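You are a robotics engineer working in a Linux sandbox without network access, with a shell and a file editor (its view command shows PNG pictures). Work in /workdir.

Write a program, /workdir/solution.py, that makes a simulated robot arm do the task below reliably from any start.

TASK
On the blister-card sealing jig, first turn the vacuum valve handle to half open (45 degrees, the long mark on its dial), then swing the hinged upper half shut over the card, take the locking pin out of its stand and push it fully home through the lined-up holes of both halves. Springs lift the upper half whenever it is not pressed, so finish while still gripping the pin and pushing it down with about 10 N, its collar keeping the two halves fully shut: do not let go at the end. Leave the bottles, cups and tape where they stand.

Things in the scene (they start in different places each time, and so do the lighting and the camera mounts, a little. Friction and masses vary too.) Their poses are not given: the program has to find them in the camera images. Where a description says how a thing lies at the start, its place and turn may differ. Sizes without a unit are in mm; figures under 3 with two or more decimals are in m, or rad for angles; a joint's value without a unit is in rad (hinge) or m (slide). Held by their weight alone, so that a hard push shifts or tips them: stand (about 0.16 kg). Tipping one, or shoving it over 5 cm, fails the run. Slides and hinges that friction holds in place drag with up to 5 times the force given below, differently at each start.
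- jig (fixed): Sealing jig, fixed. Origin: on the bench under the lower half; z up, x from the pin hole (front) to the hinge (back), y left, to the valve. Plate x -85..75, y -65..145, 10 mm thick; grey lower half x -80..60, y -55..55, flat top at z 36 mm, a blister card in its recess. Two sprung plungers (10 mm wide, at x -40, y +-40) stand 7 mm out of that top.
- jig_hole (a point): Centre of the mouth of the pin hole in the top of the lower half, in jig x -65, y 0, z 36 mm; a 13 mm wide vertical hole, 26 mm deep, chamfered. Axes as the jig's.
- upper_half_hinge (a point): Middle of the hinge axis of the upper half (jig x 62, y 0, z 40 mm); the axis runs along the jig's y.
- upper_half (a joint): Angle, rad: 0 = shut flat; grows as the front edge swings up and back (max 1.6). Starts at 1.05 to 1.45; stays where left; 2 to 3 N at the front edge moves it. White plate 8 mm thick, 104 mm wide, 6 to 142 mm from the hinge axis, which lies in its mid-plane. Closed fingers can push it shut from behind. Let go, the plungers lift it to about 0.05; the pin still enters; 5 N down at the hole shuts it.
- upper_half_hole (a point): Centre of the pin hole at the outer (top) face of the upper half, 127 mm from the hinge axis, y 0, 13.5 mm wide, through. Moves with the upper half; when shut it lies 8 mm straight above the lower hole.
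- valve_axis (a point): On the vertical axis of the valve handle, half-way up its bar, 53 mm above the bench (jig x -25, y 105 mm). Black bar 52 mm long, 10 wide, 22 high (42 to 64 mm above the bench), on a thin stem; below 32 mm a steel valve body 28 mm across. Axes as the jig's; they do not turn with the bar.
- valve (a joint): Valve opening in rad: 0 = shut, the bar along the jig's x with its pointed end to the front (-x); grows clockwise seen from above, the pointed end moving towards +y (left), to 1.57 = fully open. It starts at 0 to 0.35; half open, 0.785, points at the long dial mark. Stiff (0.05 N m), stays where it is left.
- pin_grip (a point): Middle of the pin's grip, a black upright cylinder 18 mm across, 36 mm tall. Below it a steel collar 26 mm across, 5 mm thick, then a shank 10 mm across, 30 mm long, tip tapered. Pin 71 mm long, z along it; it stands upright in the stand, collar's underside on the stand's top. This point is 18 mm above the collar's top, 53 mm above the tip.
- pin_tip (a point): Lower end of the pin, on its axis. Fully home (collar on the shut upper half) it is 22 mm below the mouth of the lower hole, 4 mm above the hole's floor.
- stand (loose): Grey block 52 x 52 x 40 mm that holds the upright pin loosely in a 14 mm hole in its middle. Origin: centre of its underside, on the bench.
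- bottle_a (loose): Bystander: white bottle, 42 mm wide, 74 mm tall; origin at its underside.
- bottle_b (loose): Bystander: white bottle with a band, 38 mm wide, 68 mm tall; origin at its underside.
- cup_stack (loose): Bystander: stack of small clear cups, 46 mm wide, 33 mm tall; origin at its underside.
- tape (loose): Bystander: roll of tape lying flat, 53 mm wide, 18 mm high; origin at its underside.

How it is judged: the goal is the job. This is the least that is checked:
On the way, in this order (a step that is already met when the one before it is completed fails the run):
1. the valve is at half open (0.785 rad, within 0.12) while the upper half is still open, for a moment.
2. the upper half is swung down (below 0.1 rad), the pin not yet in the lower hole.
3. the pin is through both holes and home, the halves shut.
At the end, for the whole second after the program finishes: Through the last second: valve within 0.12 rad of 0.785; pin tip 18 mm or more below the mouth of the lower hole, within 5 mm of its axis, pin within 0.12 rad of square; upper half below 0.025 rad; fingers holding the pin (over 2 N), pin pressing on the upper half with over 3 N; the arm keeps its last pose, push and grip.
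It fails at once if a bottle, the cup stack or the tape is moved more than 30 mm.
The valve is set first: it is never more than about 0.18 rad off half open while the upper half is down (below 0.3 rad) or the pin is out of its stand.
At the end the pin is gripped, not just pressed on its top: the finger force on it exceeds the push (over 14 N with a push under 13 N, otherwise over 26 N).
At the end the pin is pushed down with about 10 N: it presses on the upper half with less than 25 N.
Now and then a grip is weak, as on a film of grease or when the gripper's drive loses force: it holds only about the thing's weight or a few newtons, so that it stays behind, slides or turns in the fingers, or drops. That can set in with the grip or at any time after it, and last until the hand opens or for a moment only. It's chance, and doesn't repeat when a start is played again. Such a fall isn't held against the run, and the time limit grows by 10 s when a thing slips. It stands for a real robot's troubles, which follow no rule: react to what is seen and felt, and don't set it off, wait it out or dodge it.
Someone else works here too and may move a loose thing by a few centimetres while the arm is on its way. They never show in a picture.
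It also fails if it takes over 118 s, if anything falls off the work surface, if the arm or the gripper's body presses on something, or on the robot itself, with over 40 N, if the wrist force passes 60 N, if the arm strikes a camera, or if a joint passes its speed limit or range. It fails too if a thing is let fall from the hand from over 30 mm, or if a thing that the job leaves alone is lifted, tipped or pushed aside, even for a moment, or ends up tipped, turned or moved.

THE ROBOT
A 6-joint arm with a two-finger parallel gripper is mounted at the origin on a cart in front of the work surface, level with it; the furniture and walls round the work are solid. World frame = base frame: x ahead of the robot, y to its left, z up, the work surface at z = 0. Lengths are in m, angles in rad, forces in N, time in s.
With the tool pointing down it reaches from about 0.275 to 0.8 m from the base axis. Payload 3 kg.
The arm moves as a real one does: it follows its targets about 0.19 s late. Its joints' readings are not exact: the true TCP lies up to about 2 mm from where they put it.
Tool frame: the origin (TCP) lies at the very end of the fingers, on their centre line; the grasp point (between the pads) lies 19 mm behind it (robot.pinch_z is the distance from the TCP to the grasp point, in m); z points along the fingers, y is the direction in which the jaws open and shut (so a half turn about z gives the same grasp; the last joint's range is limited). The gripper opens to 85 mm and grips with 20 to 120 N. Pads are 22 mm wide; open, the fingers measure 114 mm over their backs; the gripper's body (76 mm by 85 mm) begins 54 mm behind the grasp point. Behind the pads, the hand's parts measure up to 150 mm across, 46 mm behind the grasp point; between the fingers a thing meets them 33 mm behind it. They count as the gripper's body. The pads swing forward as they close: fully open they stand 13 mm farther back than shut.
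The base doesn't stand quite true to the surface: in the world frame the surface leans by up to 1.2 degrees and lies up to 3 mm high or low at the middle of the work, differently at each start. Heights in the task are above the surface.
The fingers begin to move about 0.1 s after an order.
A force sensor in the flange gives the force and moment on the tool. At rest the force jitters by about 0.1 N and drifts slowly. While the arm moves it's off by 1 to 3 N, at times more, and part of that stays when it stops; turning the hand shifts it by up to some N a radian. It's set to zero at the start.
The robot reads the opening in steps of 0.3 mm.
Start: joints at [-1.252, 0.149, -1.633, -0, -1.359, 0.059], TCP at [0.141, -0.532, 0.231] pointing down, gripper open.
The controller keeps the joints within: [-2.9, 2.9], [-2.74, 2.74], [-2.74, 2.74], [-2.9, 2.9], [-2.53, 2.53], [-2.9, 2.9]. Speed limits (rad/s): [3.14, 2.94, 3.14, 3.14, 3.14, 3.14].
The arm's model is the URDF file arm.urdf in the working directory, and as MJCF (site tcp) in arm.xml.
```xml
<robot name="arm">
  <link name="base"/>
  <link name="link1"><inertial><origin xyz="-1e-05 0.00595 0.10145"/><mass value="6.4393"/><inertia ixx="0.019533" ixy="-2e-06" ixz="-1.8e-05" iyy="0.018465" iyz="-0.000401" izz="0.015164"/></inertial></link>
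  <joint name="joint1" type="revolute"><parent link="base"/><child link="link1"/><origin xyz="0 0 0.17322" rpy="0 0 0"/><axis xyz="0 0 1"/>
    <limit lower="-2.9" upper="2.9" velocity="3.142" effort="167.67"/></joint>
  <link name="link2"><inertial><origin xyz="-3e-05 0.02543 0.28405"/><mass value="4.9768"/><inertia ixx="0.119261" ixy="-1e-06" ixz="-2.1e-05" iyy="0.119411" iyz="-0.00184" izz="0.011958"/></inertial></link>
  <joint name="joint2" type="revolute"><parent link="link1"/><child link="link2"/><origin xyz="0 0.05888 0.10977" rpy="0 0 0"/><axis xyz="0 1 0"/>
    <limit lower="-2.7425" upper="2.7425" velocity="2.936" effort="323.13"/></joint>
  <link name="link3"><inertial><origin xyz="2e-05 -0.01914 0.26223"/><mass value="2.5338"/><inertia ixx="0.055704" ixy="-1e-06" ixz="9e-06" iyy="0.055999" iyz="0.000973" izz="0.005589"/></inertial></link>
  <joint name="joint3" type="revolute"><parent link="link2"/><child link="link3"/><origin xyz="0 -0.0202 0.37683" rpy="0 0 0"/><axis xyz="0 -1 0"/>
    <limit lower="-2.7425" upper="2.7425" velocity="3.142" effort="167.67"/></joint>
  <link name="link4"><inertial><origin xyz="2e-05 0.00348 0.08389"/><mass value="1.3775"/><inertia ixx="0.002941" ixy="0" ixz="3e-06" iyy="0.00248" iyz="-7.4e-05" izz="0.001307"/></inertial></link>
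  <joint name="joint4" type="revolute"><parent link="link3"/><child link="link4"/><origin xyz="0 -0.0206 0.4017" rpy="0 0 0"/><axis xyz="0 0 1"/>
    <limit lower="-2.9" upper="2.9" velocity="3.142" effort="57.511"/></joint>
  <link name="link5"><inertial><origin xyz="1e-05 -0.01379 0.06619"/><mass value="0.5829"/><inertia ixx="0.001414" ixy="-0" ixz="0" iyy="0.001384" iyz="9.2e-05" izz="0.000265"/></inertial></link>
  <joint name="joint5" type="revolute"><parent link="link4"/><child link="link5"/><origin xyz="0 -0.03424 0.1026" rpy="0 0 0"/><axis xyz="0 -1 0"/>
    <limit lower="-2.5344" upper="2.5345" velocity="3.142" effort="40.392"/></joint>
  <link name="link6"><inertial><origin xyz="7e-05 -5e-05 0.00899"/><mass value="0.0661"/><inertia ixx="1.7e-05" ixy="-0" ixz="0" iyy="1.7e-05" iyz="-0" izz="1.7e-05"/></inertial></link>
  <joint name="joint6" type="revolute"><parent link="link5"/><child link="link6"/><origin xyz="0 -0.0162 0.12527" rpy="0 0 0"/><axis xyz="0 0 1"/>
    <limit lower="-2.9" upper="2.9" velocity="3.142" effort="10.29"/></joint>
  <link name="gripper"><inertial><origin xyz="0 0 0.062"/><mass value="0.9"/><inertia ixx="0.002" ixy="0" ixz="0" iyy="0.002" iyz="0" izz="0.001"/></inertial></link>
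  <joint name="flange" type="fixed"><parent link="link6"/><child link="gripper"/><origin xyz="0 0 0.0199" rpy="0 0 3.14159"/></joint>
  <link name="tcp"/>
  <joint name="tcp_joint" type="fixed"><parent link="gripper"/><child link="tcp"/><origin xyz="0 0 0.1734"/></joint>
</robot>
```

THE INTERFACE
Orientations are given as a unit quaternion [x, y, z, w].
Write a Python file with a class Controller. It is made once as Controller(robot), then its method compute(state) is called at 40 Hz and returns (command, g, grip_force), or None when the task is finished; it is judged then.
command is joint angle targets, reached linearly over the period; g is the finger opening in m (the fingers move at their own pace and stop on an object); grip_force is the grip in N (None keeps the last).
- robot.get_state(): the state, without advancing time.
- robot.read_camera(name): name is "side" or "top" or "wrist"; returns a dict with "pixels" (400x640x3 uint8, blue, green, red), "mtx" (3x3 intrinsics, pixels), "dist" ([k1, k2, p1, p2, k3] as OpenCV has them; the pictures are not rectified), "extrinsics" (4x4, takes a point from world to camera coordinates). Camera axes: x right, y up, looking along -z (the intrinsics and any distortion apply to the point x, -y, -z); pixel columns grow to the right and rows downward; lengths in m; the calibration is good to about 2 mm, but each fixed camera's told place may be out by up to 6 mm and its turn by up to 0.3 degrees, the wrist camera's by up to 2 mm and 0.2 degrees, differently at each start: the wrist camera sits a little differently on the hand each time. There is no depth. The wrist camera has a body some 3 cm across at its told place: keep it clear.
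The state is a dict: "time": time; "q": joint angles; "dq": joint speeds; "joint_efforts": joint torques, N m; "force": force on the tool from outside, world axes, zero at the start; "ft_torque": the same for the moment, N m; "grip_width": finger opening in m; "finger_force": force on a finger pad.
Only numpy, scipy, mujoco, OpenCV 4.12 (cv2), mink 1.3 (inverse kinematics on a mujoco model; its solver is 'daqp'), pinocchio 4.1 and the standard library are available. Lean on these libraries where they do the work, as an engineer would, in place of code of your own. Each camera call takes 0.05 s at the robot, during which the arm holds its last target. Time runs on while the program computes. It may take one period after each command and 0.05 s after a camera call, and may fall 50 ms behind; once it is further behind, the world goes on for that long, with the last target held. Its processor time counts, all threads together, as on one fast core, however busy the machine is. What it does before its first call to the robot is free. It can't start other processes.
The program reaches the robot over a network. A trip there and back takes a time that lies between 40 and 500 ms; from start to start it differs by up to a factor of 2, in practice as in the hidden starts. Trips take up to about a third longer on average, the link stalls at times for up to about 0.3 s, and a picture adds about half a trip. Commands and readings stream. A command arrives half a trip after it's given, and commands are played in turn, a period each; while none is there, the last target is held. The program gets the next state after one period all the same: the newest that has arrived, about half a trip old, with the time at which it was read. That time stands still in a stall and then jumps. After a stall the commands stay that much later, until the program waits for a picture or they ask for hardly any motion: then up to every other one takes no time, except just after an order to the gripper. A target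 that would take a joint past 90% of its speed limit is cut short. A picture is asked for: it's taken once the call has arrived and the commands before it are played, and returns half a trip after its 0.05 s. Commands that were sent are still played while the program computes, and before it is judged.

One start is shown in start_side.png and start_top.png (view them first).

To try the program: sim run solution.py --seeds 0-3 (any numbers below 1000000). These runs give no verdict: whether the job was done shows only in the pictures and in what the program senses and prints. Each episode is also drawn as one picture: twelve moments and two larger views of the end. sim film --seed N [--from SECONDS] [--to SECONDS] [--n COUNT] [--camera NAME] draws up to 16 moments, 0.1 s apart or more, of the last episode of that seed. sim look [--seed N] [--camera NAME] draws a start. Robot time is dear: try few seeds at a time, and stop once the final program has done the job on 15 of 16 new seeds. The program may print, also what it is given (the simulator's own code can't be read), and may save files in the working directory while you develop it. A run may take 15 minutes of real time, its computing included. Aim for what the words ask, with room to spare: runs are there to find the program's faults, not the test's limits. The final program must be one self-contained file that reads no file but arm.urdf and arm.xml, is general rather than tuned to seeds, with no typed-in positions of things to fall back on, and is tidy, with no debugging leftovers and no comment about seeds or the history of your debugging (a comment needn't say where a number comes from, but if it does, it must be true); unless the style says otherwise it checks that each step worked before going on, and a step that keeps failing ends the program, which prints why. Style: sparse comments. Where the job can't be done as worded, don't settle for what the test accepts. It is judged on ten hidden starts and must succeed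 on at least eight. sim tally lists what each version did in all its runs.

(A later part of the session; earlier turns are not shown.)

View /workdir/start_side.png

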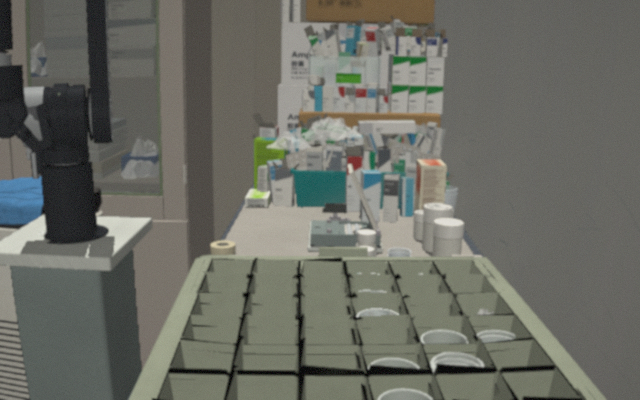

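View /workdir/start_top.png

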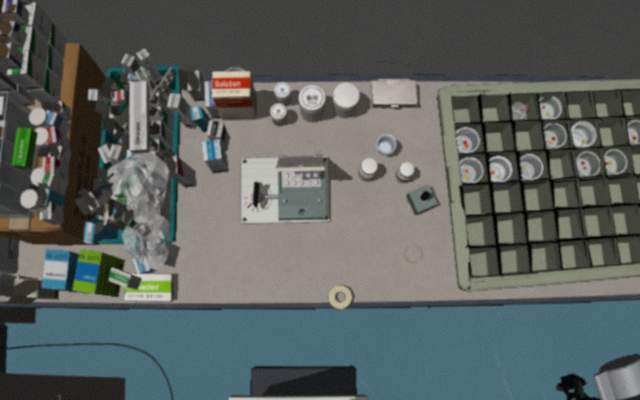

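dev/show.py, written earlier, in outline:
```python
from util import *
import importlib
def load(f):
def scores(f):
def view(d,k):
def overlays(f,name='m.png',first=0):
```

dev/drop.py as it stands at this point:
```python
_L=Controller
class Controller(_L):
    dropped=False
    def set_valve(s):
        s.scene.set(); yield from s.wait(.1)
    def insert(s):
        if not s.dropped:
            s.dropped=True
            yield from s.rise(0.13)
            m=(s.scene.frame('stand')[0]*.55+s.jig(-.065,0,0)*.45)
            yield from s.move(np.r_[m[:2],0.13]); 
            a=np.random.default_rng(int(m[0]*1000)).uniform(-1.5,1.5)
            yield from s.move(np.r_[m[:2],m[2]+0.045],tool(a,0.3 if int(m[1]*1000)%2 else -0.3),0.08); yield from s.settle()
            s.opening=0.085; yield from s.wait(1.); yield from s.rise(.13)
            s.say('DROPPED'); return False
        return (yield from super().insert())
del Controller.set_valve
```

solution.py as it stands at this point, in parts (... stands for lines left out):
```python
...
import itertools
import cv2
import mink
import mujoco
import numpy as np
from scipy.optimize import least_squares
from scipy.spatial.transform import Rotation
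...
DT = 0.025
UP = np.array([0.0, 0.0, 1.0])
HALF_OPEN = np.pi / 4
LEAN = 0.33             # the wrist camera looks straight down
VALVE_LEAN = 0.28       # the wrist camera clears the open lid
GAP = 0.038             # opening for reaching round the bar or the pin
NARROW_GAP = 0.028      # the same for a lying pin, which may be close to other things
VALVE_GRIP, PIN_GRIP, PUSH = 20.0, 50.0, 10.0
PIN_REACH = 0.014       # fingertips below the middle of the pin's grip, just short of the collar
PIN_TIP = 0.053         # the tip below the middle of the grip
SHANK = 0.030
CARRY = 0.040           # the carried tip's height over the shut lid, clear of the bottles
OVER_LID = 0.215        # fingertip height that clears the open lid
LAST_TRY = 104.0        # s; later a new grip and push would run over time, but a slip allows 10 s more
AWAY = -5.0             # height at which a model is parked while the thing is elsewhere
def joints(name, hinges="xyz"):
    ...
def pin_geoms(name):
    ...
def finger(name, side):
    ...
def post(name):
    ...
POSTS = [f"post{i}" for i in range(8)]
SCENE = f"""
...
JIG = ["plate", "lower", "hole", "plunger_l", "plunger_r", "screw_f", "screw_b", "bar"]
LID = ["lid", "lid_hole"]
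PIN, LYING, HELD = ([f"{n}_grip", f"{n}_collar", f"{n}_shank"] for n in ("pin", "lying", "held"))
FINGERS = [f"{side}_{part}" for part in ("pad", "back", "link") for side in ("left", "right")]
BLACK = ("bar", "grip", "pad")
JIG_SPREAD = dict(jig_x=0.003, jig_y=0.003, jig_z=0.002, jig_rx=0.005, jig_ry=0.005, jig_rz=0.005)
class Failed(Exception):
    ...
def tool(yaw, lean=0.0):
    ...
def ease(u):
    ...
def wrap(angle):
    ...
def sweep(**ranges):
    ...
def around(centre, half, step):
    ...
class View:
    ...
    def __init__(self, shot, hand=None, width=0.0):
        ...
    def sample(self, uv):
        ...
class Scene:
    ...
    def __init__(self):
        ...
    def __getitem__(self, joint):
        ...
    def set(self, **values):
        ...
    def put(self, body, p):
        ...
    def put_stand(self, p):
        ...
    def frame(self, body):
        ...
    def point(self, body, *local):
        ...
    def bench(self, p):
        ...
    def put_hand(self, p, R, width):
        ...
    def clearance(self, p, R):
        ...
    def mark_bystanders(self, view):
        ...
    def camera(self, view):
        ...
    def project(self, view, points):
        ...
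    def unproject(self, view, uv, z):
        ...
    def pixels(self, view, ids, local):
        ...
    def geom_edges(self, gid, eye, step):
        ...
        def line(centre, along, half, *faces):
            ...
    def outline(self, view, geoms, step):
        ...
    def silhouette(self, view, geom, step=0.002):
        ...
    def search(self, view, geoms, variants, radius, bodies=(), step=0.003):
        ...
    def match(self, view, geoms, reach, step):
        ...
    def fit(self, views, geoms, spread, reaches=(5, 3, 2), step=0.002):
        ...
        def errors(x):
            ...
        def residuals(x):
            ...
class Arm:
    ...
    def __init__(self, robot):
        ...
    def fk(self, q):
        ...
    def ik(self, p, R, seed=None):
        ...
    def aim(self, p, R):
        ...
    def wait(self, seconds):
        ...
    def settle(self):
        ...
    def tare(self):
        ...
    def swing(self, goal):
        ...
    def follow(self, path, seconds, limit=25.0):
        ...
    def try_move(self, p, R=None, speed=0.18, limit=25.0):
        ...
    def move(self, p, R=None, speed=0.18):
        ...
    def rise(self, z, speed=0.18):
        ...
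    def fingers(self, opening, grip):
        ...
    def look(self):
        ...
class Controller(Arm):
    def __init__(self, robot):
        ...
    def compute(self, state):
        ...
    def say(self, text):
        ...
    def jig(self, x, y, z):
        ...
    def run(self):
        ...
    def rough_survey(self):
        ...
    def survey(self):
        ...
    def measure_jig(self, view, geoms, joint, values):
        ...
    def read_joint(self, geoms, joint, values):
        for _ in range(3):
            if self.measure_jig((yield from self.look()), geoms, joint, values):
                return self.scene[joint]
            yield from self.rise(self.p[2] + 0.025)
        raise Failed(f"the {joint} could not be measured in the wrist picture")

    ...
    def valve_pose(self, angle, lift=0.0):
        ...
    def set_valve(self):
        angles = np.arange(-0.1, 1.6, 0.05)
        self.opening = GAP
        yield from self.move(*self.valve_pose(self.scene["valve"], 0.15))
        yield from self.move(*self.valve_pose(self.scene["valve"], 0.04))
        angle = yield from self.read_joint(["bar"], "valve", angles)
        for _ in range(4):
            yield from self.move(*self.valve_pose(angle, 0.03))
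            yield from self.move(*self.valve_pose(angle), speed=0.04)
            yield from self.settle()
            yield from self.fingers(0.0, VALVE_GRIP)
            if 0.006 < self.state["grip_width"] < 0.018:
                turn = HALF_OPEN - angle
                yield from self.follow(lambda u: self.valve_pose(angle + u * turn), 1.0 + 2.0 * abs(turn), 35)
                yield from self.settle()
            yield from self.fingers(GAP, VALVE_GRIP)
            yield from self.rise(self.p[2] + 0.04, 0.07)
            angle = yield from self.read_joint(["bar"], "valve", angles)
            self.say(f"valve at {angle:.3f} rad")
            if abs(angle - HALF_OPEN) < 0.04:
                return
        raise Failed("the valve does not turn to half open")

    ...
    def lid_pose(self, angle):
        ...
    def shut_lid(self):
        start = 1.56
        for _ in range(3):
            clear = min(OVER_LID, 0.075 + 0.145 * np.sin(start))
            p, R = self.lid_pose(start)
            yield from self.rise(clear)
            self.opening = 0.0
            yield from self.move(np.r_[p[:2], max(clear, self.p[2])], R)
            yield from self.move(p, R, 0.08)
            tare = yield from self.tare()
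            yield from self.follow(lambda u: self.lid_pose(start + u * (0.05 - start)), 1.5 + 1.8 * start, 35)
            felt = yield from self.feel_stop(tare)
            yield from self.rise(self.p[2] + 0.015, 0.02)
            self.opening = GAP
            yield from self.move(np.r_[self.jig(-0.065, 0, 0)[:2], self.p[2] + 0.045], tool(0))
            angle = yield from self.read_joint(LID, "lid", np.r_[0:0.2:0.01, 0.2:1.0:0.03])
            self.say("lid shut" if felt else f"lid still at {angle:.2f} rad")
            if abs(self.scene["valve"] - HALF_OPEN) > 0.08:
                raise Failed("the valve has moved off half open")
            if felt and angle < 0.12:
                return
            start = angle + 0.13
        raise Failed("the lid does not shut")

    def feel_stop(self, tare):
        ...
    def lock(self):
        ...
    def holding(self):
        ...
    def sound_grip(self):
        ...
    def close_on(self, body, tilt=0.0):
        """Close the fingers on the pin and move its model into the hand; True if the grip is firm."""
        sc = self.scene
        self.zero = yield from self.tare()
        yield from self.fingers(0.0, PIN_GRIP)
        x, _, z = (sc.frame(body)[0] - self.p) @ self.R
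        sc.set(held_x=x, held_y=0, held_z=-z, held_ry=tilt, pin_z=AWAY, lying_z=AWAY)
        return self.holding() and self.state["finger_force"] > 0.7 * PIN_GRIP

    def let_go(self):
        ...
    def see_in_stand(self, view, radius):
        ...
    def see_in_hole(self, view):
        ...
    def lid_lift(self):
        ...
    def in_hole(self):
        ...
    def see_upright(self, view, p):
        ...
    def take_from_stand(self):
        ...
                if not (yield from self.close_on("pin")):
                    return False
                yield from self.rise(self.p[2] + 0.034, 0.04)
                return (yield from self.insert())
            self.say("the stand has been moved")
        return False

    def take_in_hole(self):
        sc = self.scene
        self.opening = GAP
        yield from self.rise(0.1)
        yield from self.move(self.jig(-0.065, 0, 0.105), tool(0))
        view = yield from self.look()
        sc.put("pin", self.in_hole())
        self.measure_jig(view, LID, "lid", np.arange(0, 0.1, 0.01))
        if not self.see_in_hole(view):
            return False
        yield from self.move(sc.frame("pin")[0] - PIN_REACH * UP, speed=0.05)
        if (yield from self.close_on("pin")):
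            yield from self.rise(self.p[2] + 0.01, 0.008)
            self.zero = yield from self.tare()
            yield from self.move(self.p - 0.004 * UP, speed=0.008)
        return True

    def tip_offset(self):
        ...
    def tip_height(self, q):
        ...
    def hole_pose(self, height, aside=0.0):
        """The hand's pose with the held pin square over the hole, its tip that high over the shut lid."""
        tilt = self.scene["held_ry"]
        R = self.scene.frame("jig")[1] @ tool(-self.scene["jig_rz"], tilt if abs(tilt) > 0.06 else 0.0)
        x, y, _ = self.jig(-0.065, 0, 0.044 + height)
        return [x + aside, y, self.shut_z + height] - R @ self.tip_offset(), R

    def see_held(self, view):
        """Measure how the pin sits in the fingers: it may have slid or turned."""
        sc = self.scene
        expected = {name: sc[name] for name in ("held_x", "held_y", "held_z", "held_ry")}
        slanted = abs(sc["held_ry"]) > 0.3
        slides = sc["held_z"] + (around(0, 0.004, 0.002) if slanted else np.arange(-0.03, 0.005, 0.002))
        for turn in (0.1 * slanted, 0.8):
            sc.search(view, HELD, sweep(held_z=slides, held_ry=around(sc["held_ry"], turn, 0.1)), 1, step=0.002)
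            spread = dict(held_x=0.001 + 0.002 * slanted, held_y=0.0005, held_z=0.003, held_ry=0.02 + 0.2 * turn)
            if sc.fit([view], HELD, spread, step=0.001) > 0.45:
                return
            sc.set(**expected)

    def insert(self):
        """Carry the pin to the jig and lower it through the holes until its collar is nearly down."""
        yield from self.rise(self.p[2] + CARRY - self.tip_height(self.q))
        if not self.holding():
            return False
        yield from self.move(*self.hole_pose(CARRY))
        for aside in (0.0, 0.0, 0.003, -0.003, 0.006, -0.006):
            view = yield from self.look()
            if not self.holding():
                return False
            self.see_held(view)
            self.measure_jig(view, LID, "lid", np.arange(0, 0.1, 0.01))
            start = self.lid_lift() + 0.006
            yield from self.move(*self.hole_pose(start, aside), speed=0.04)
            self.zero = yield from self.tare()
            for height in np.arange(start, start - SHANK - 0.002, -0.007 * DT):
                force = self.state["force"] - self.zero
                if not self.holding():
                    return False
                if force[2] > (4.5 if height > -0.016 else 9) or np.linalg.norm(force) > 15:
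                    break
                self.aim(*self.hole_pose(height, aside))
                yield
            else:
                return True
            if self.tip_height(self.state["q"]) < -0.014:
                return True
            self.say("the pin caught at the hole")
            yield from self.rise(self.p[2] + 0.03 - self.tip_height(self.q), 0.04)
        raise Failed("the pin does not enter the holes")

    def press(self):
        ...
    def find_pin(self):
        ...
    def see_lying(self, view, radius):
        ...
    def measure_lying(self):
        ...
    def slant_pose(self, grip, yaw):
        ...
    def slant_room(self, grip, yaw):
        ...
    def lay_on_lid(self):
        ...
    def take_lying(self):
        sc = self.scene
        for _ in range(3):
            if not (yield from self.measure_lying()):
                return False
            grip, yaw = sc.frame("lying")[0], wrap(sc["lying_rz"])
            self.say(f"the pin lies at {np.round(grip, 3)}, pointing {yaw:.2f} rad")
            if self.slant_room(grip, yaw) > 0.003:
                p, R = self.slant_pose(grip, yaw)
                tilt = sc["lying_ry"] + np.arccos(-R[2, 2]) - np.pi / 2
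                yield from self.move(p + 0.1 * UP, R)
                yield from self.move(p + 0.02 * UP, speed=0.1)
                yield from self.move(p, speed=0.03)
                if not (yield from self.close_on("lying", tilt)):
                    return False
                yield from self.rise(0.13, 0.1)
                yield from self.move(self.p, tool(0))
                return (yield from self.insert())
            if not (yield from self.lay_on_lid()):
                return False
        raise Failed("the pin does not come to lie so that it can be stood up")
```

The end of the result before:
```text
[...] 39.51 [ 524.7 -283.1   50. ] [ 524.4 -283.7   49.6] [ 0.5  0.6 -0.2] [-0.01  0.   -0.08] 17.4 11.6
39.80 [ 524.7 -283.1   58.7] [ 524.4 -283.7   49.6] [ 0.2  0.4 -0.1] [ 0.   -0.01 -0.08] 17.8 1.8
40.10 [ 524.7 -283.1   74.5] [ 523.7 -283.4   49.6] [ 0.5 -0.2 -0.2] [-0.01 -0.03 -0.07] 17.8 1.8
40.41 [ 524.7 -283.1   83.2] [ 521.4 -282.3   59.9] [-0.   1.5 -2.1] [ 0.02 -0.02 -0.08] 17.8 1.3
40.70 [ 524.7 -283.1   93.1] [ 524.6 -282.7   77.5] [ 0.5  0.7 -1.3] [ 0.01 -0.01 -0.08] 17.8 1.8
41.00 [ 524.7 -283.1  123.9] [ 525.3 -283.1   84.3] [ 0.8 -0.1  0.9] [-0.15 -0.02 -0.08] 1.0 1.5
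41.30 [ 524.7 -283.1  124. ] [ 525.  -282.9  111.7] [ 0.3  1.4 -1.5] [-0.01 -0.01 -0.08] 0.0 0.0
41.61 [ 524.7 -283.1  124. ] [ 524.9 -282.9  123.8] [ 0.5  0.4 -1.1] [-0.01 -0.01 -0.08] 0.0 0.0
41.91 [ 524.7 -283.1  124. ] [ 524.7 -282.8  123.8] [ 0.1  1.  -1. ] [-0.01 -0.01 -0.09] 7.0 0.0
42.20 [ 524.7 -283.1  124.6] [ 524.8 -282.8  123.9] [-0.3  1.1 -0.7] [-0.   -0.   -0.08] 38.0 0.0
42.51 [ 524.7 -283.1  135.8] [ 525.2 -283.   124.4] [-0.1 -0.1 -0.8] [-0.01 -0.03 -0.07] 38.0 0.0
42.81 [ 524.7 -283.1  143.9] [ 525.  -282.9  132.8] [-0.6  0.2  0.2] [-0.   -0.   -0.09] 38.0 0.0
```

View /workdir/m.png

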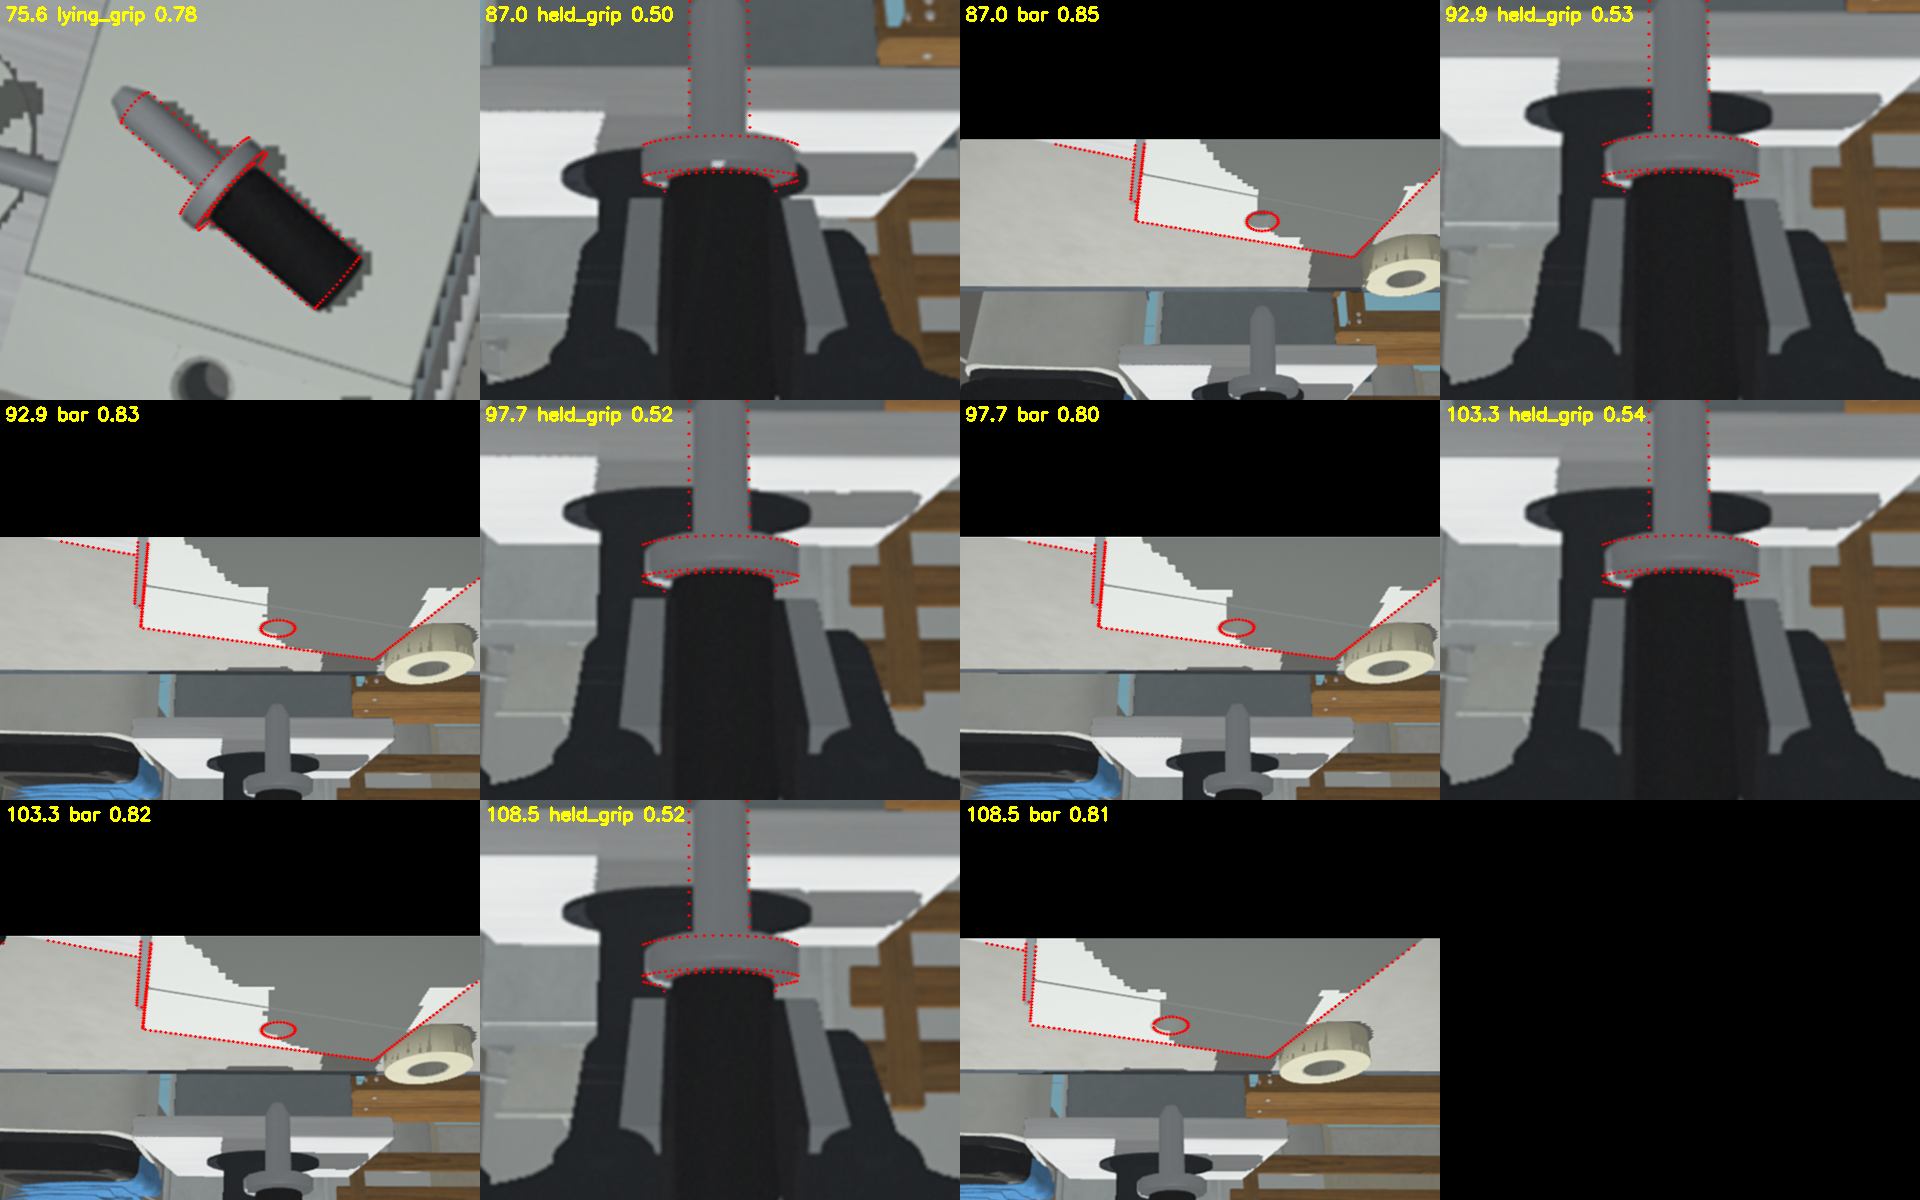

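```bash
cd /workdir; python - <<'E'
s=open('solution.py').read()
def rep(a,b,n=1):
    global s
    assert s.count(a)==n,(s.count(a),a)
    s=s.replace(a,b)
def between(a,b,new):
    global s
    i=s.index(a);j=s.index(b,i) if b else len(s);s=s[:i]+new+s[j:]
between('    def see_held','    def insert','''    def see_held(self, view):
        """Measure how the pin sits in the fingers. Its tilt shows poorly, so it is searched last."""
        sc = self.scene
        expected = {name: sc[name] for name in ("held_x", "held_y", "held_z", "held_ry")}
        slides = sc["held_z"] + (np.zeros(1) if abs(sc["held_ry"]) > 0.3 else np.arange(-0.03, 0.005, 0.002))
        for turn in (0.0, 0.8):
            sc.search(view, HELD, sweep(held_z=slides, held_ry=around(sc["held_ry"], turn, 0.1)), 1, step=0.002)
            spread = dict(held_x=0.001, held_y=0.0005, held_z=0.002, held_ry=0.005 + 0.1 * turn)
            if sc.fit([view], HELD, spread, (8, 4, 2), 0.001) > 0.4:
                return
            sc.set(**expected)

''')
rep('(0.0, 0.0, 0.003, -0.003, 0.006, -0.006)','(0.0, 0.004, -0.004, 0.008, -0.008)')
rep('''        yield from self.fingers(0.0, PIN_GRIP)
''','''        yield from self.fingers(0.0, PIN_GRIP)
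        yield from self.wait(0.4)
''')
between('''        for _ in range(3):
            yield from self.move(sc.frame("pin")[0] + 0.028''','    def take_in_hole','''        for _ in range(4):
            yield from self.move(sc.point("stand", 0, 0, 0.091))
            if not self.see_in_stand((yield from self.look()), 120):
                return False
            pin = sc.frame("pin")[0]
            if np.linalg.norm((pin - self.p)[:2]) > 0.005:
                self.say("the stand has been moved")
                continue
            yield from self.move(pin - PIN_REACH * UP, speed=0.05)
            if (yield from self.close_on("pin")):
                yield from self.rise(self.p[2] + 0.034, 0.04)
                return (yield from self.insert())
            self.say("no firm grip on the pin in the stand")
            yield from self.let_go()
        return False

''')
open('solution.py','w').write(s)
E
python - <<E
import sys;sys.path.insert(0,'dev')
from show import *
for f in sorted(glob.glob('data/r_19[4-9]*')+glob.glob('data/r_2*')):
    d=load(f);c=Controller(None);sc=c.scene
    h=[x for x in d['fits'] if x[0]=='fit' and x[2][0]=='held_grip']
    if not h or len(h[0][4])!=sc.m.nq: continue
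    k,n,g,r,q=h[0];sc.d.qpos[:]=q
    if abs(sc['held_ry'])>.3: sc.set(held_x=-.0042,held_y=0,held_z=.0043,held_ry=-.88)
    else: sc.set(held_x=0,held_y=0,held_z=.014,held_ry=0)
    F=sc.fit;S=[];sc.fit=lambda *a,**k:(S.append(F(*a,**k)),S[-1])[1]
    c.see_held(view(d,n));print(f,np.round(S,2),np.round([sc[j] for j in('held_x','held_y','held_z','held_ry')],4),c.tip_offset())
E
```

```text
data/r_19739_2289.pkl [0.62] [-0.0032  0.0008  0.0082 -0.876 ] [ 0.0375 -0.0008  0.0257]
data/r_19949_2405.pkl [0.61] [-0.0045  0.0002  0.0063 -0.8783] [ 0.0363 -0.0002  0.0275]
data/r_20190_2502.pkl [0.59] [-0.0032  0.0004  0.009  -0.8752] [ 0.0374 -0.0004  0.025 ]
data/r_20344_2522.pkl [0.78] [-0.0002  0.      0.0127  0.0019] [-0.0003 -0.      0.0403]
data/r_20344_2525.pkl [0.74] [ 0.      0.0001  0.0137 -0.0023] [ 0.0002 -0.0001  0.0393]
data/r_20344_2527.pkl [0.74] [ 0.0001  0.0001  0.0138 -0.0031] [ 0.0003 -0.0001  0.0392]
data/r_20344_2528.pkl [0.76] [-0.0002  0.      0.0132  0.001 ] [-0.0003 -0.      0.0398]
data/r_20416_2557.pkl [0.74] [ 0.0001 -0.0001  0.0139 -0.0005] [0.0001 0.0001 0.0391]
```

```bash
cd /workdir; python - <<'E'
s=open('solution.py').read()
def rep(a,b,n=1):
    global s
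    assert s.count(a)==n,(s.count(a),a)
    s=s.replace(a,b)
rep('''sc["held_z"] + (np.zeros(1) if abs(sc["held_ry"]) > 0.3 else np.arange(-0.03, 0.005, 0.002))''','''sc["held_z"] + np.arange(-0.03, 0.005, 0.002)''')
rep('''    def insert(self):''','''    def insert(self, upright=True):''')
rep('''            self.see_held(view)
''','''            if upright:
                self.see_held(view)
''')
rep('''                yield from self.move(self.p, tool(0))
                return (yield from self.insert())''','''                yield from self.move(self.p, tool(0))
                return (yield from self.insert(upright=False))''')
open('solution.py','w').write(s)
d=open('dev/drop.py').read().replace('def insert(s):','def insert(s,**k):').replace('super().insert()','super().insert(**k)')
open('dev/drop.py','w').write(d)
E
cat > dev/slide.py <<'E'
_L=Controller
class Controller(_L):
    once=False
    def close_on(s,body,tilt=0.):
        if s.once: return (yield from super().close_on(body,tilt))
        s.once=True
        yield from s.move(s.p+0.015*UP,speed=.03)
        r=yield from super().close_on(body,tilt)
        s.scene.set(held_z=0.014); s.say('gripped 15 mm high, unknown to the model'); return r
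    def see_held(s,v):
        super().see_held(v); s.say(f"held {s.scene['held_x']:.4f} {s.scene['held_z']:.4f} {s.scene['held_ry']:.3f}")
E
(cat solution.py dev/log.py dev/drop.py) > dev/try.py; sim run dev/try.py --seeds 0,6; (cat solution.py dev/log.py dev/slide.py) > dev/try2.py; sim run dev/try2.py --seeds 20
```

```text
seed 0: stopped at 118.01 s: out of time (118.01 s, 8.32 s of it while the program computed)
  peaks (forces smoothed over 0.04 s; joint_speed as a share of its limit): {'wrist_N': 24.76, 'joint_speed': 0.56}
  printed:
    data/r_20834_2699.pkl
      5.6 s  jig at [ 0.577 -0.024  0.001], valve 0.23, lid 1.46
     15.9 s  valve at 0.771 rad
     30.9 s  lid shut
     39.6 s  no firm grip on the pin in the stand
     51.7 s  DROPPED
     54.0 s  looking for the pin
     62.9 s  the pin lies at [ 0.589 -0.127  0.016], pointing -3.10 rad
     83.4 s  the pin lies at [ 0.551 -0.029  0.059], pointing 0.85 rad
    101.6 s  letting go of the pin in the hole to grip it anew
seed 6: ran (109.0 s, 6.67 s of it while the program computed)
  peaks (forces smoothed over 0.04 s; joint_speed as a share of its limit): {'wrist_N': 21.27, 'joint_speed': 0.54}
  printed:
    data/r_20834_2701.pkl
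      5.5 s  jig at [ 0.552  0.037 -0.   ], valve 0.04, lid 1.41
     15.9 s  valve at 0.773 rad
     30.3 s  lid shut
     44.7 s  DROPPED
     47.0 s  looking for the pin
     54.6 s  the pin lies at [ 0.46  -0.118  0.018], pointing 0.46 rad
     69.3 s  the pin caught at the hole
     74.0 s  the pin caught at the hole
     82.2 s  letting go of the pin in the hole to grip it anew
    107.5 s  collar +0.6 mm from home, push 10.2 N, grip 50 N
seed 0 drawn, picture: /workdir/pics/film_35_0.png
seed 6 drawn, picture: /workdir/pics/film_35_6.png
2 run
seed 20: ran (72.34 s, 3.82 s of it while the program computed)
  peaks (forces smoothed over 0.04 s; joint_speed as a share of its limit): {'wrist_N': 20.09, 'joint_speed': 0.54}
  printed:
    data/r_20993_2736.pkl
      5.1 s  jig at [ 0.503  0.054 -0.002], valve 0.31, lid 1.17
     14.7 s  valve at 0.776 rad
     28.9 s  lid shut
     38.4 s  gripped 15 mm high, unknown to the model
     42.9 s  held -0.0003 -0.0015 -0.003
     49.5 s  letting go of the pin in the hole to grip it anew
     70.9 s  collar +0.9 mm from home, push 10.9 N, grip 50 N
seed 20 drawn, picture: /workdir/pics/film_36_20.png
1 run
```

```bash
cd /workdir; python dev/show.py data/r_20993_2736.pkl 48 73 20 | cut -c1-75,95-; echo; python dev/show.py data/r_20834_2701.pkl 66 108 24| cut -c1-75,95-; echo; python dev/show.py data/r_20344_2527.pkl 0 62 32| cut -c1-75,95-
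```

```text
48.00 [438.2  54.7  85.8] [438.2  54.9  88.3] [0. 0. 0.] [-0.07  0.05 -0.04
48.51 [438.2  54.7  82.3] [438.2  54.8  84.8] [-0.7  0.2  0.6] [-0.04  0.05
49.01 [438.2  54.7  78.8] [438.2  54.4  81.3] [-0.7  0.2  0.1] [-0.05  0.05
49.51 [438.2  54.6  75.3] [438.2  54.4  77.8] [0.2 0.6 0.1] [-0.04  0.05 -0
50.01 [438.2  54.6  75.3] [438.2  54.4  75.4] [-0.6  1.3  0.8] [-0.05  0.05
50.51 [438.2  54.7  81.9] [438.3  54.4  75.4] [-0.1  1.6  1. ] [-0.04  0.04
51.00 [438.2  54.8  95.4] [434.6  53.6  83.1] [-0.6  0.6  0.1] [-0.03  0.04
51.51 [438.   54.7 100.9] [437.9  54.3  97.6] [-0.6  1.1  0.1] [-0.04  0.05
52.00 [438.   54.7 101.2] [437.7  57.1 101.1] [-0.2  0.9  0.1] [-0.04  0.02
52.96 [438.   54.6  98.9] [438.   54.6 101.2] [-0.4  0.5  0.5] [-0.06  0.04
53.47 [438.7  54.1  69.5] [442.3  55.5  97.9] [-0.7  1.2  1.4] [-0.06  0.03
53.97 [439.   53.8  55.3] [439.   53.8  61.4] [-0.5 -0.5 -0.1] [-0.07  0.04
54.47 [439.   53.8  55.3] [439.2  53.8  55.5] [-0.6  0.9  1.3] [-0.07  0.05
54.97 [439.   53.8  55.3] [439.1  53.8  55.4] [-0.4  0.8  4.2] [-0.12  0.06
55.47 [439.   53.8  55.3] [439.1  53.8  55.4] [-0.6  0.6  4.2] [-0.12  0.06
55.96 [439.   53.8  57.8] [439.1  53.8  55.4] [-0.2  0.7  4.1] [-0.12  0.07
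56.47 [439.   53.8  63.5] [437.   53.4  56.2] [-0.2  0.6 -0.3] [ 0.02 -0.08
56.97 [439.   53.8  65.3] [438.   53.6  63.8] [-0.5  1.4 -0.3] [-0.04  0.04
57.47 [439.   53.8  65. ] [438.9  53.7  65.2] [-1.1  0.3 -0.6] [-0.05  0.04
57.96 [439.   53.8  61.4] [439.   53.8  65.3] [-1.   0.5 -0.4] [-0.06  0.05
58.47 [439.   53.8  60.6] [440.1  54.   62.9] [-5.4  0.9  1.1] [-0.04  1.02
58.97 [439.   53.8  59.6] [440.2  54.   61.6] [-6.6  0.7  1.3] [-0.04  1.35
59.46 [439.   53.8  58.6] [440.3  54.   60.8] [-8.3  0.9  1.9] [-0.04  1.59
59.96 [439.   53.8  57.6] [440.1  54.   59.6] [-6.2  1.   2.2] [-0.04  1.36
60.47 [439.   53.8  56.6] [440.1  54.   58.6] [-6.4  0.2  1.6] [-0.04  1.38
60.97 [439.   53.8  55.6] [440.1  54.   57.6] [-6.4  0.6  1.8] [-0.04  1.37
61.47 [439.   53.8  54.6] [440.1  54.   56.5] [-7.   0.5  2.1] [-0.04  1.4 
61.97 [439.   53.8  54.2] [440.1  54.   55.6] [-7.1  0.6  1.7] [-0.03  1.41
62.47 [439.   53.8  53.9] [440.1  54.   55.5] [-7.9  0.9  4.5] [-0.03  1.52
62.97 [439.   53.8  53.7] [440.1  54.   55.3] [-8.3  0.9  5. ] [-0.05  1.61
63.47 [439.   53.8  53.4] [440.1  54.   55.2] [-8.5  0.4  5.2] [-0.07  1.68
63.96 [439.   53.8  53.2] [440.1  54.   54.9] [-8.5  0.4  5.1] [-0.08  1.74
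64.47 [439.   53.8  52.9] [440.1  54.   54.7] [-9.2  0.7  5.5] [-0.1   1.78
64.97 [439.   53.8  52.7] [440.1  54.   54.5] [-9.4  0.7  5.4] [-0.09  1.86
65.46 [439.   53.8  52.4] [440.1  54.   54.4] [-9.3  0.2  5.5] [-0.11  1.91
65.96 [439.   53.8  52.2] [440.1  54.   54.2] [-9.4 -0.2  4.9] [-0.12  1.97
66.47 [439.   53.8  51.9] [440.   54.   53.7] [-8.6  0.9  5.8] [-0.04  1.69
66.97 [439.   53.8  51.7] [440.   54.   53.5] [-8.4  0.2  5.8] [-0.06  1.77
67.47 [439.   53.8  51.4] [440.1  54.   53.3] [-8.9  0.7  5.7] [-0.07  1.81
67.97 [439.   53.8  51.2] [440.1  54.   53.1] [-9.6 -0.1  6.1] [-0.1   1.88
68.46 [439.   53.8  50.9] [440.1  54.   52.9] [-9.9  0.4  6.5] [-0.11  1.95
68.96 [439.   53.8  50.7] [440.1  54.   52.7] [-10.5   0.5   6.8] [-0.11  28
69.47 [439.   53.8  50.5] [440.   54.   52.3] [-10.5   0.8  10.6] [-0.03  12
69.96 [439.   53.8  50.5] [440.   54.   52.3] [-10.1   1.2  10.7] [-0.03  12
70.47 [439.   53.8  50.5] [440.   54.   52.3] [-10.4   1.2  10.5] [-0.03  12

66.00 [489.9  41.7 129.5] [489.9  41.6 135.6] [0. 0. 0.] [-0.08 -0.42 -0.11
66.60 [489.9  41.  102.7] [491.7  42.1 117.5] [ 0.2 -0.1  1.2] [-0.1  -0.4 
67.20 [489.9  41.  101.7] [490.   42.  101.9] [1.3 0.4 0.7] [-0.09 -0.42 -0
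67.80 [489.9  41.  101.7] [489.8  42.  101.7] [1.4 0.6 0.2] [-0.09 -0.42 -0
68.40 [489.9  41.   98.7] [490.   41.  101.5] [0.6 0.9 1.5] [-0.09 -0.39 -0
69.00 [489.8  41.   94.5] [489.7  41.   98.1] [-0.2  0.6  0.7] [-0.1  -0.4 
69.60 [489.8  41.   95.5] [489.4  41.   95.7] [-1.8  0.6 14. ] [-0.01  1.7 
70.19 [489.8  41.  123. ] [488.8  40.9  95.5] [-0.5  0.4 13.4] [-0.01  1.31
70.79 [489.8  41.  125.6] [489.2  40.6 123.6] [-0.5 -0.1  0.3] [-0.08 -0.42
71.81 [492.6  40.8 109.9] [490.2  40.7 125.8] [ 0.5  0.2 -0.2] [-0.07 -0.44
72.41 [494.1  40.7 101.6] [493.7  41.3 102.7] [ 0.4  1.2 -0.1] [-0.08 -0.43
73.01 [494.1  40.7  99.9] [494.1  40.8 101.7] [0.6 0.5 1.1] [-0.1  -0.4  -0
73.61 [494.   40.7  95.7] [494.5  40.9  98.5] [0.6 0.5 1. ] [-0.11 -0.4  -0
74.21 [494.   40.7  95.8] [494.3  40.9  96. ] [-1.3  1.2 14.8] [-0.02  1.66
74.80 [494.   40.7 122.9] [493.7  40.8  99.6] [ 0.6  0.6 -0.4] [-0.08 -0.46
75.83 [493.9  40.7 125.5] [494.   40.5 125.5] [-0.4  0.8 -0.7] [-0.07 -0.46
76.42 [487.1  40.7 104.6] [494.3  40.6 123. ] [0.6 0.8 0.6] [-0.08 -0.41 -0
77.03 [486.1  40.7 101.6] [486.4  40.1 102.2] [0.7 0.  0.3] [-0.09 -0.42 -0
77.62 [486.1  40.7 101.6] [486.1  41.1 101.6] [0.3 0.3 0.3] [-0.08 -0.44 -0
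78.22 [486.   40.8  97.4] [486.   41.1  99.8] [ 1.  -0.3  0.8] [-0.09 -0.41
78.83 [485.9  40.8  93.2] [486.   40.7  95.6] [0.1 0.2 1.5] [-0.1  -0.4  -0
79.42 [485.9  40.8  89. ] [485.9  40.7  91.4] [ 0.1 -0.3  0.8] [-0.1  -0.37
80.03 [485.8  40.8  84.8] [485.8  40.8  87.2] [0.  0.7 1.2] [-0.1  -0.34 -0
80.62 [485.7  40.8  80.6] [485.7  40.8  83. ] [-0.4  0.1  1.3] [-0.09 -0.31
81.22 [485.6  40.8  76.4] [485.6  40.9  78.8] [0.4 0.3 0.4] [-0.09 -0.33 -0
81.83 [485.5  40.8  72.2] [485.6  40.9  74.6] [-0.5 -0.1  0.3] [-0.08 -0.35
82.42 [485.5  40.8  69.7] [485.5  40.9  70.4] [-0.1  0.8  0.8] [-0.08 -0.34
83.03 [486.9  40.8  71.2] [485.5  40.9  69.8] [0.8 0.6 1.2] [-0.09 -0.34 -0
83.62 [499.7  40.8  83.8] [493.6  41.6  77.3] [ 1.2 -0.   0.5] [-0.09 -0.35
84.22 [499.3  40.8 100.3] [497.9  40.9  91.7] [0.3 0.1 0.5] [-0.04 -0.39 -0
84.82 [492.1  40.7 105.6] [498.3  37.4 101.9] [-0.2 -0.1 -0.5] [-0.08 -0.27
85.42 [489.7  40.7 107.3] [491.4  36.6 110.1] [ 1.2  0.2 -1.5] [-0.03  0.13
86.03 [489.7  40.7 107.3] [489.8  40.7 107.2] [ 0.4  0.5 -1.1] [-0.05  0.17
87.08 [489.3  40.8  83.5] [490.7  40.9 105.8] [ 0.2  0.1 -1.4] [-0.04  0.18
87.67 [488.9  40.8  58. ] [489.   40.7  66.9] [ 0.9 -0.3 -1. ] [-0.05  0.17
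88.28 [488.9  40.8  57.9] [489.   40.7  58.1] [ 0.1  0.6 -2.7] [-0.02  0.14
88.88 [488.9  40.8  57.9] [489.   41.4  58. ] [-0.3  1.   5.3] [ 0.06  0.21
89.47 [488.9  40.8  58.4] [489.   41.4  58. ] [0.1 0.5 5.2] [ 0.07  0.21 -0
90.08 [488.9  40.8  64.3] [489.   41.4  58. ] [0.2 0.9 5.3] [ 0.07  0.22 -0
90.67 [488.9  40.8  67.9] [486.2  40.9  62.9] [ 2.1 -0.4 -2.2] [-0.06  0.02
91.27 [488.9  40.8  67.9] [488.7  41.3  67.8] [ 0.6  0.1 -2.6] [-0.02  0.15
91.88 [488.9  40.8  64.1] [488.8  41.4  67.9] [ 0.4  0.2 -2.7] [-0.02  0.16
92.47 [488.9  40.8  63. ] [489.7  41.5  65.9] [-5.3 -1.3 -1.4] [-0.48  1.23
93.08 [488.9  40.8  61.8] [489.8  41.5  65. ] [-5.8 -1.9 -0.8] [-0.57  1.5 
93.67 [488.9  40.8  60.6] [489.9  41.5  64.1] [-6.9 -1.9 -0.4] [-0.66  1.78
94.28 [488.9  40.8  60.3] [489.9  41.5  63.3] [-8.6 -2.6 -0.1] [-0.71  1.99
94.88 [488.9  40.8  60. ] [490.   41.5  63.1] [-8.7 -2.9  0.2] [-0.73  2.05
95.47 [488.9  40.8  59.7] [490.   41.5  62.8] [-8.5 -3.   0.5] [-0.75  2.12
96.08 [488.9  40.8  59.4] [490.   41.5  62.6] [-8.9 -3.2  0.5] [-0.78  2.18
96.67 [488.9  40.8  59.1] [490.   41.5  62.4] [-9.3 -3.  -0. ] [-0.77  2.24
97.28 [488.9  40.8  58.8] [490.   41.5  62.1] [-9.4 -3.1 -0. ] [-0.78  2.29
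97.88 [488.9  40.8  58.5] [490.1  41.5  61.9] [-9.4 -3.1  0.2] [-0.79  2.37
98.47 [488.9  40.8  58.2] [490.1  41.5  61.7] [-9.6 -3.3  0.5] [-0.83  2.43
99.08 [488.9  40.8  57.9] [490.1  41.5  61.4] [-10.1  -3.8   0.8] [-0.85  20
99.67 [488.9  40.8  57.6] [490.   41.5  60.8] [-8.6 -3.5  0.6] [-0.77  2.22
100.27 [488.9  40.8  57.3] [490.   41.5  60.6] [-9.1 -3.4  0.6] [-0.77  2.3
100.65 [488.9  40.8  57. ] [490.   41.5  60.4] [-9.  -3.3  0.9] [-0.78  2.3
101.47 [488.9  40.8  56.7] [490.   41.5  60.1] [-10.3  -4.2   0.5] [-0.85  .0
102.08 [488.9  40.8  56.4] [490.   41.5  59.9] [-9.3 -2.9  0.2] [-0.74  2.2
102.67 [488.9  40.8  56.1] [490.   41.5  59.6] [-10.   -3.7  -0.1] [-0.78  .0
103.28 [488.9  40.8  55.8] [489.9  41.5  59. ] [-8.2 -2.6 -0.3] [-0.69  2.1
103.87 [488.9  40.8  55.5] [489.9  41.5  58.8] [-8.6 -3.2  0.1] [-0.73  2.2
104.47 [488.9  40.8  55.2] [489.9  41.5  58.5] [-9.1 -3.3  0.2] [-0.76  2.3
105.08 [488.9  40.8  54.9] [489.9  41.5  58.3] [-10.1  -2.9   1.7] [-0.77  .0
105.67 [488.9  40.8  54.6] [489.9  41.5  58.2] [-10.7  -3.    4.4] [-0.75  .3
106.28 [488.9  40.8  54.4] [489.9  41.5  58.2] [-11.5  -2.9   7.7] [-0.73  .6
106.88 [488.9  40.8  54.4] [489.9  41.5  58.2] [-11.4  -2.5   7.6] [-0.74  .6
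107.47 [488.9  40.8  54.4] [489.9  41.5  58.2] [-11.6  -2.7   7.6] [-0.74  .6

0.00 [ 141.3 -531.3  230.8] [ 141.3 -531.3  230.8] [0. 0. 0.] [ 0.01 -0.   
2.77 [ 142.2 -531.1  310.6] [ 141.4 -531.6  286.6] [ 1.2 -0.3  0.1] [ 0.   .0
3.58 [ 429.4 -356.1  270.2] [ 243.9 -497.1  300.2] [-2.2  2.2 -1.3] [-0.   .0
4.38 [559.3  49.9 226. ] [555.5 -86.4 241.9] [-0.7  1.9  0.2] [0.15 0.17 0.
5.17 [558.2  60.6 225. ] [558.4  60.  225.4] [-3.1  0.9  0.5] [0.05 0.25 0.
6.75 [610.  102.1 196.9] [595.5  90.3 209.1] [-3.   0.2 -0.3] [0.15 0.16 0.
7.55 [609.2 103.3  89.3] [611.  103.2 124.5] [-2.4  1.3 -0. ] [0.19 0.15 0.
8.84 [608.5 104.3  80.7] [609.2 103.4  89.1] [-2.1  0.9 -0.5] [0.17 0.15 0.
9.64 [608.5 104.4  52.4] [608.5 104.4  68. ] [-2.2  2.   0.9] [0.17 0.15 0.
10.43 [608.5 104.4  50.7] [608.6 104.6  50.9] [-2.2  1.8 -0.8] [0.19 0.18 0
11.24 [608.5 104.4  50.7] [608.5 104.5  50.9] [-4.9 -0.5  4. ] [-0.04  0.46
12.04 [608.5 104.4  50.7] [608.6 104.5  50.8] [-6.6  3.8 11.4] [ 0.29  0.92
12.84 [608.5 104.4  50.7] [608.6 104.5  50.7] [-3.3  3.5  4.4] [0.5  0.46 0
13.64 [608.5 104.4  50.7] [608.7 104.6  50.7] [-0.5  2.9  1.6] [0.56 0.12 0
14.44 [608.5 104.4  82.9] [607.6 103.8  50.8] [-0.6  0.8 -1.4] [0.19 0.12 0
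15.73 [608.5 104.4  96.1] [608.4 104.2  90.4] [-1.1  0.3 -0.7] [0.16 0.13 0
16.53 [608.5 104.4 215. ] [609.4 104.  181.9] [-0.3  1.6  0.2] [0.17 0.13 0
17.33 [664.6  22.7 215. ] [625.7  85.  221.2] [-1.3  2.  -0.3] [0.16 0.14 0
18.12 [689.9 -14.1 207.6] [689.6  -8.1 220.4] [-3.1  2.1 -0.2] [0.03 0.06 0
18.93 [689.9 -14.1 158.5] [689.8 -14.2 168. ] [-3.   1.6  0.7] [0.01 0.06 0
19.73 [689.5 -14.1 158.5] [689.9 -14.2 158.7] [-2.1  1.7 -0.5] [0.04 0.05 0
20.53 [672.  -11.2 157.6] [683.2 -14.  155.5] [-2.3  1.4  0.5] [0.03 0.03 0
21.33 [627.1  -3.6 141.5] [649.7  -7.5 152.3] [ 0.1 -2.   1.2] [-0.63 -0.38
22.13 [586.9   3.3  99.2] [602.3   1.2 120.6] [-2.3  1.   3.5] [0.16 0.09 0
22.93 [574.    5.7  61.7] [578.4   5.2  79. ] [-1.8  2.7  3.3] [ 0.46 -0.12
23.73 [572.8   5.9  52.7] [573.1   5.9  54.1] [0.5 2.5 3.9] [ 0.29 -0.31 -0
24.53 [572.8   5.9  51.1] [572.9   6.   51.9] [0.  1.6 5. ] [ 0.23 -0.42  0
25.33 [572.8   5.9  49.5] [572.8   6.   50.3] [0.5 2.8 6.3] [ 0.35 -0.45  0
26.13 [572.8   5.9  47.9] [572.8   6.   48.8] [-0.5  2.7  6.6] [ 0.42 -0.33
26.93 [572.8   5.9  46.3] [572.7   6.1  47.3] [-0.6  3.   7.6] [ 0.45 -0.24
27.73 [572.8   5.9  51.1] [572.8   6.1  46.8] [-4.1  3.1 17.9] [0.51 0.31 0
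28.53 [567.7   6.8  71. ] [569.4   5.6  55.9] [-3.2  1.4 -0. ] [0.04 0.07 0
29.33 [550.7   9.9 105.6] [552.7  10.  106.6] [-3.   1.   0.6] [0.02 0.07 0
31.07 [546.4 -47.  131.7] [549.6   6.3 108.8] [-1.9  1.7 -0.2] [0.07 0.04 0
31.88 [ 532.5 -231.4  216.3] [ 536.6 -151.7  178.9] [-1.2  1.4 -1.7] [0.02 
32.67 [ 530.3 -261.3  230. ] [ 530.  -260.3  229.5] [-2.2  1.4  0.5] [0.03 
34.17 [ 525.8 -263.3  122.3] [ 530.6 -262.4  205.6] [-3.2  1.4  0.4] [0.03 
34.98 [ 524.4 -263.9   89.5] [ 524.8 -264.    90.6] [-2.9  0.6  0.1] [0.01 
36.58 [ 525.  -263.6   54.8] [ 524.5 -263.9   78.1] [-3.4  0.6  0.4] [0.02 
37.38 [ 525.1 -263.6   47.3] [ 525.  -264.1   47.6] [-2.6  0.9  0.2] [0.03 
38.17 [ 525.1 -263.6   48.3] [ 524.9 -264.3   47.5] [-1.8  2.5  8.9] [ 0.3949.6
38.98 [ 525.1 -263.6   80.4] [ 521.6 -262.8   60.9] [-3.3  1.2 -0.9] [0.03 7
39.78 [ 525.2 -263.2  126. ] [ 524.5 -264.1  103.4] [-3.5  0.1 -0.5] [0.03 7
40.58 [ 537.9 -127.4  126. ] [ 528.4 -219.7  126.7] [-3.4  0.7 -2. ] [-0.0148.7
41.38 [550.7   8.3 126. ] [546.7 -26.3 127.2] [-2.8  0.7  0.2] [0.05 0.06 0
42.77 [550.7   8.7 124.5] [550.7   8.7 126. ] [-3.7  0.2 -0.8] [-0.01  0.07
43.36 [550.1   9.   94. ] [554.1   9.  119.2] [-3.3  1.7 -0.1] [0.03 0.06 0
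44.37 [550.1   9.   93.8] [550.2   8.9  93.9] [-2.6  1.1  0.3] [0.02 0.06 0
45.17 [550.1   9.   88.7] [550.1   8.9  91.1] [-2.9  0.9 -1.1] [0.01 0.08 0
45.96 [550.2   9.1  83.1] [550.1   9.3  85.7] [-2.9  0.7 -0.9] [0.02 0.06 0
46.76 [550.2   9.1  77.5] [550.2   9.2  80.1] [-2.7  0.9 -0.7] [0.   0.07 0
47.56 [550.3   9.2  71.9] [550.2   9.9  74.5] [-2.3  1.4 -1. ] [0.02 0.06 0
48.36 [550.3   9.3  66.3] [550.3   9.4  68.9] [-2.5  1.5 -0.7] [0.03 0.07 0
49.16 [550.3   9.3  61.6] [550.4   9.4  63.3] [-3.5  0.5 -0.7] [0.01 0.08 0
49.96 [550.3   9.3  60.1] [550.4   9.4  60.7] [-2.4  0.6 -0.4] [0.02 0.06 0
50.76 [550.3   9.3  59.7] [550.4   9.4  59.9] [-2.7  0.5  0. ] [0.01 0.06 0
51.57 [550.3   9.3  59.3] [550.3   9.3  59.4] [-2.9  0.8  0.2] [0.01 0.06 0
52.37 [550.3   9.3  58.9] [550.3   9.1  59. ] [-2.9  0.7  0.2] [0.02 0.06 0
53.17 [550.3   9.3  58.5] [550.3   9.1  58.6] [-3.1  0.9 -0.2] [0.02 0.08 0
53.97 [550.3   9.3  58.1] [550.3   9.1  58.2] [-3.7  1.1  0.7] [0.03 0.08 0
54.77 [550.3   9.3  57.7] [550.3   9.1  57.8] [-3.7  1.  -0.3] [0.02 0.09 0
55.56 [550.3   9.3  57.3] [550.4   9.5  57.5] [-3.   1.5 -0.5] [0.03 0.05 0
56.37 [550.3   9.3  56.9] [550.4   9.5  57.1] [-2.6  1.2 -0.6] [0.02 0.06 0
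57.17 [550.3   9.3  56.5] [550.4   9.5  56.7] [-3.2  1.4 -0.1] [0.02 0.07 0
57.97 [550.3   9.3  56.1] [550.4   9.5  56.4] [-2.9  1.5  1.1] [0.02 0.12 0
58.77 [550.3   9.3  55.7] [550.5   9.8  56.3] [-3.7  0.4  5. ] [-0.18  0.23
59.57 [550.3   9.3  55.6] [550.5   9.8  55.9] [-4.5  0.4 12.4] [-0.1   0.44
60.37 [550.3   9.3  55.6] [550.5   9.8  55.9] [-4.5  0.7 12.2] [-0.1   0.42
```

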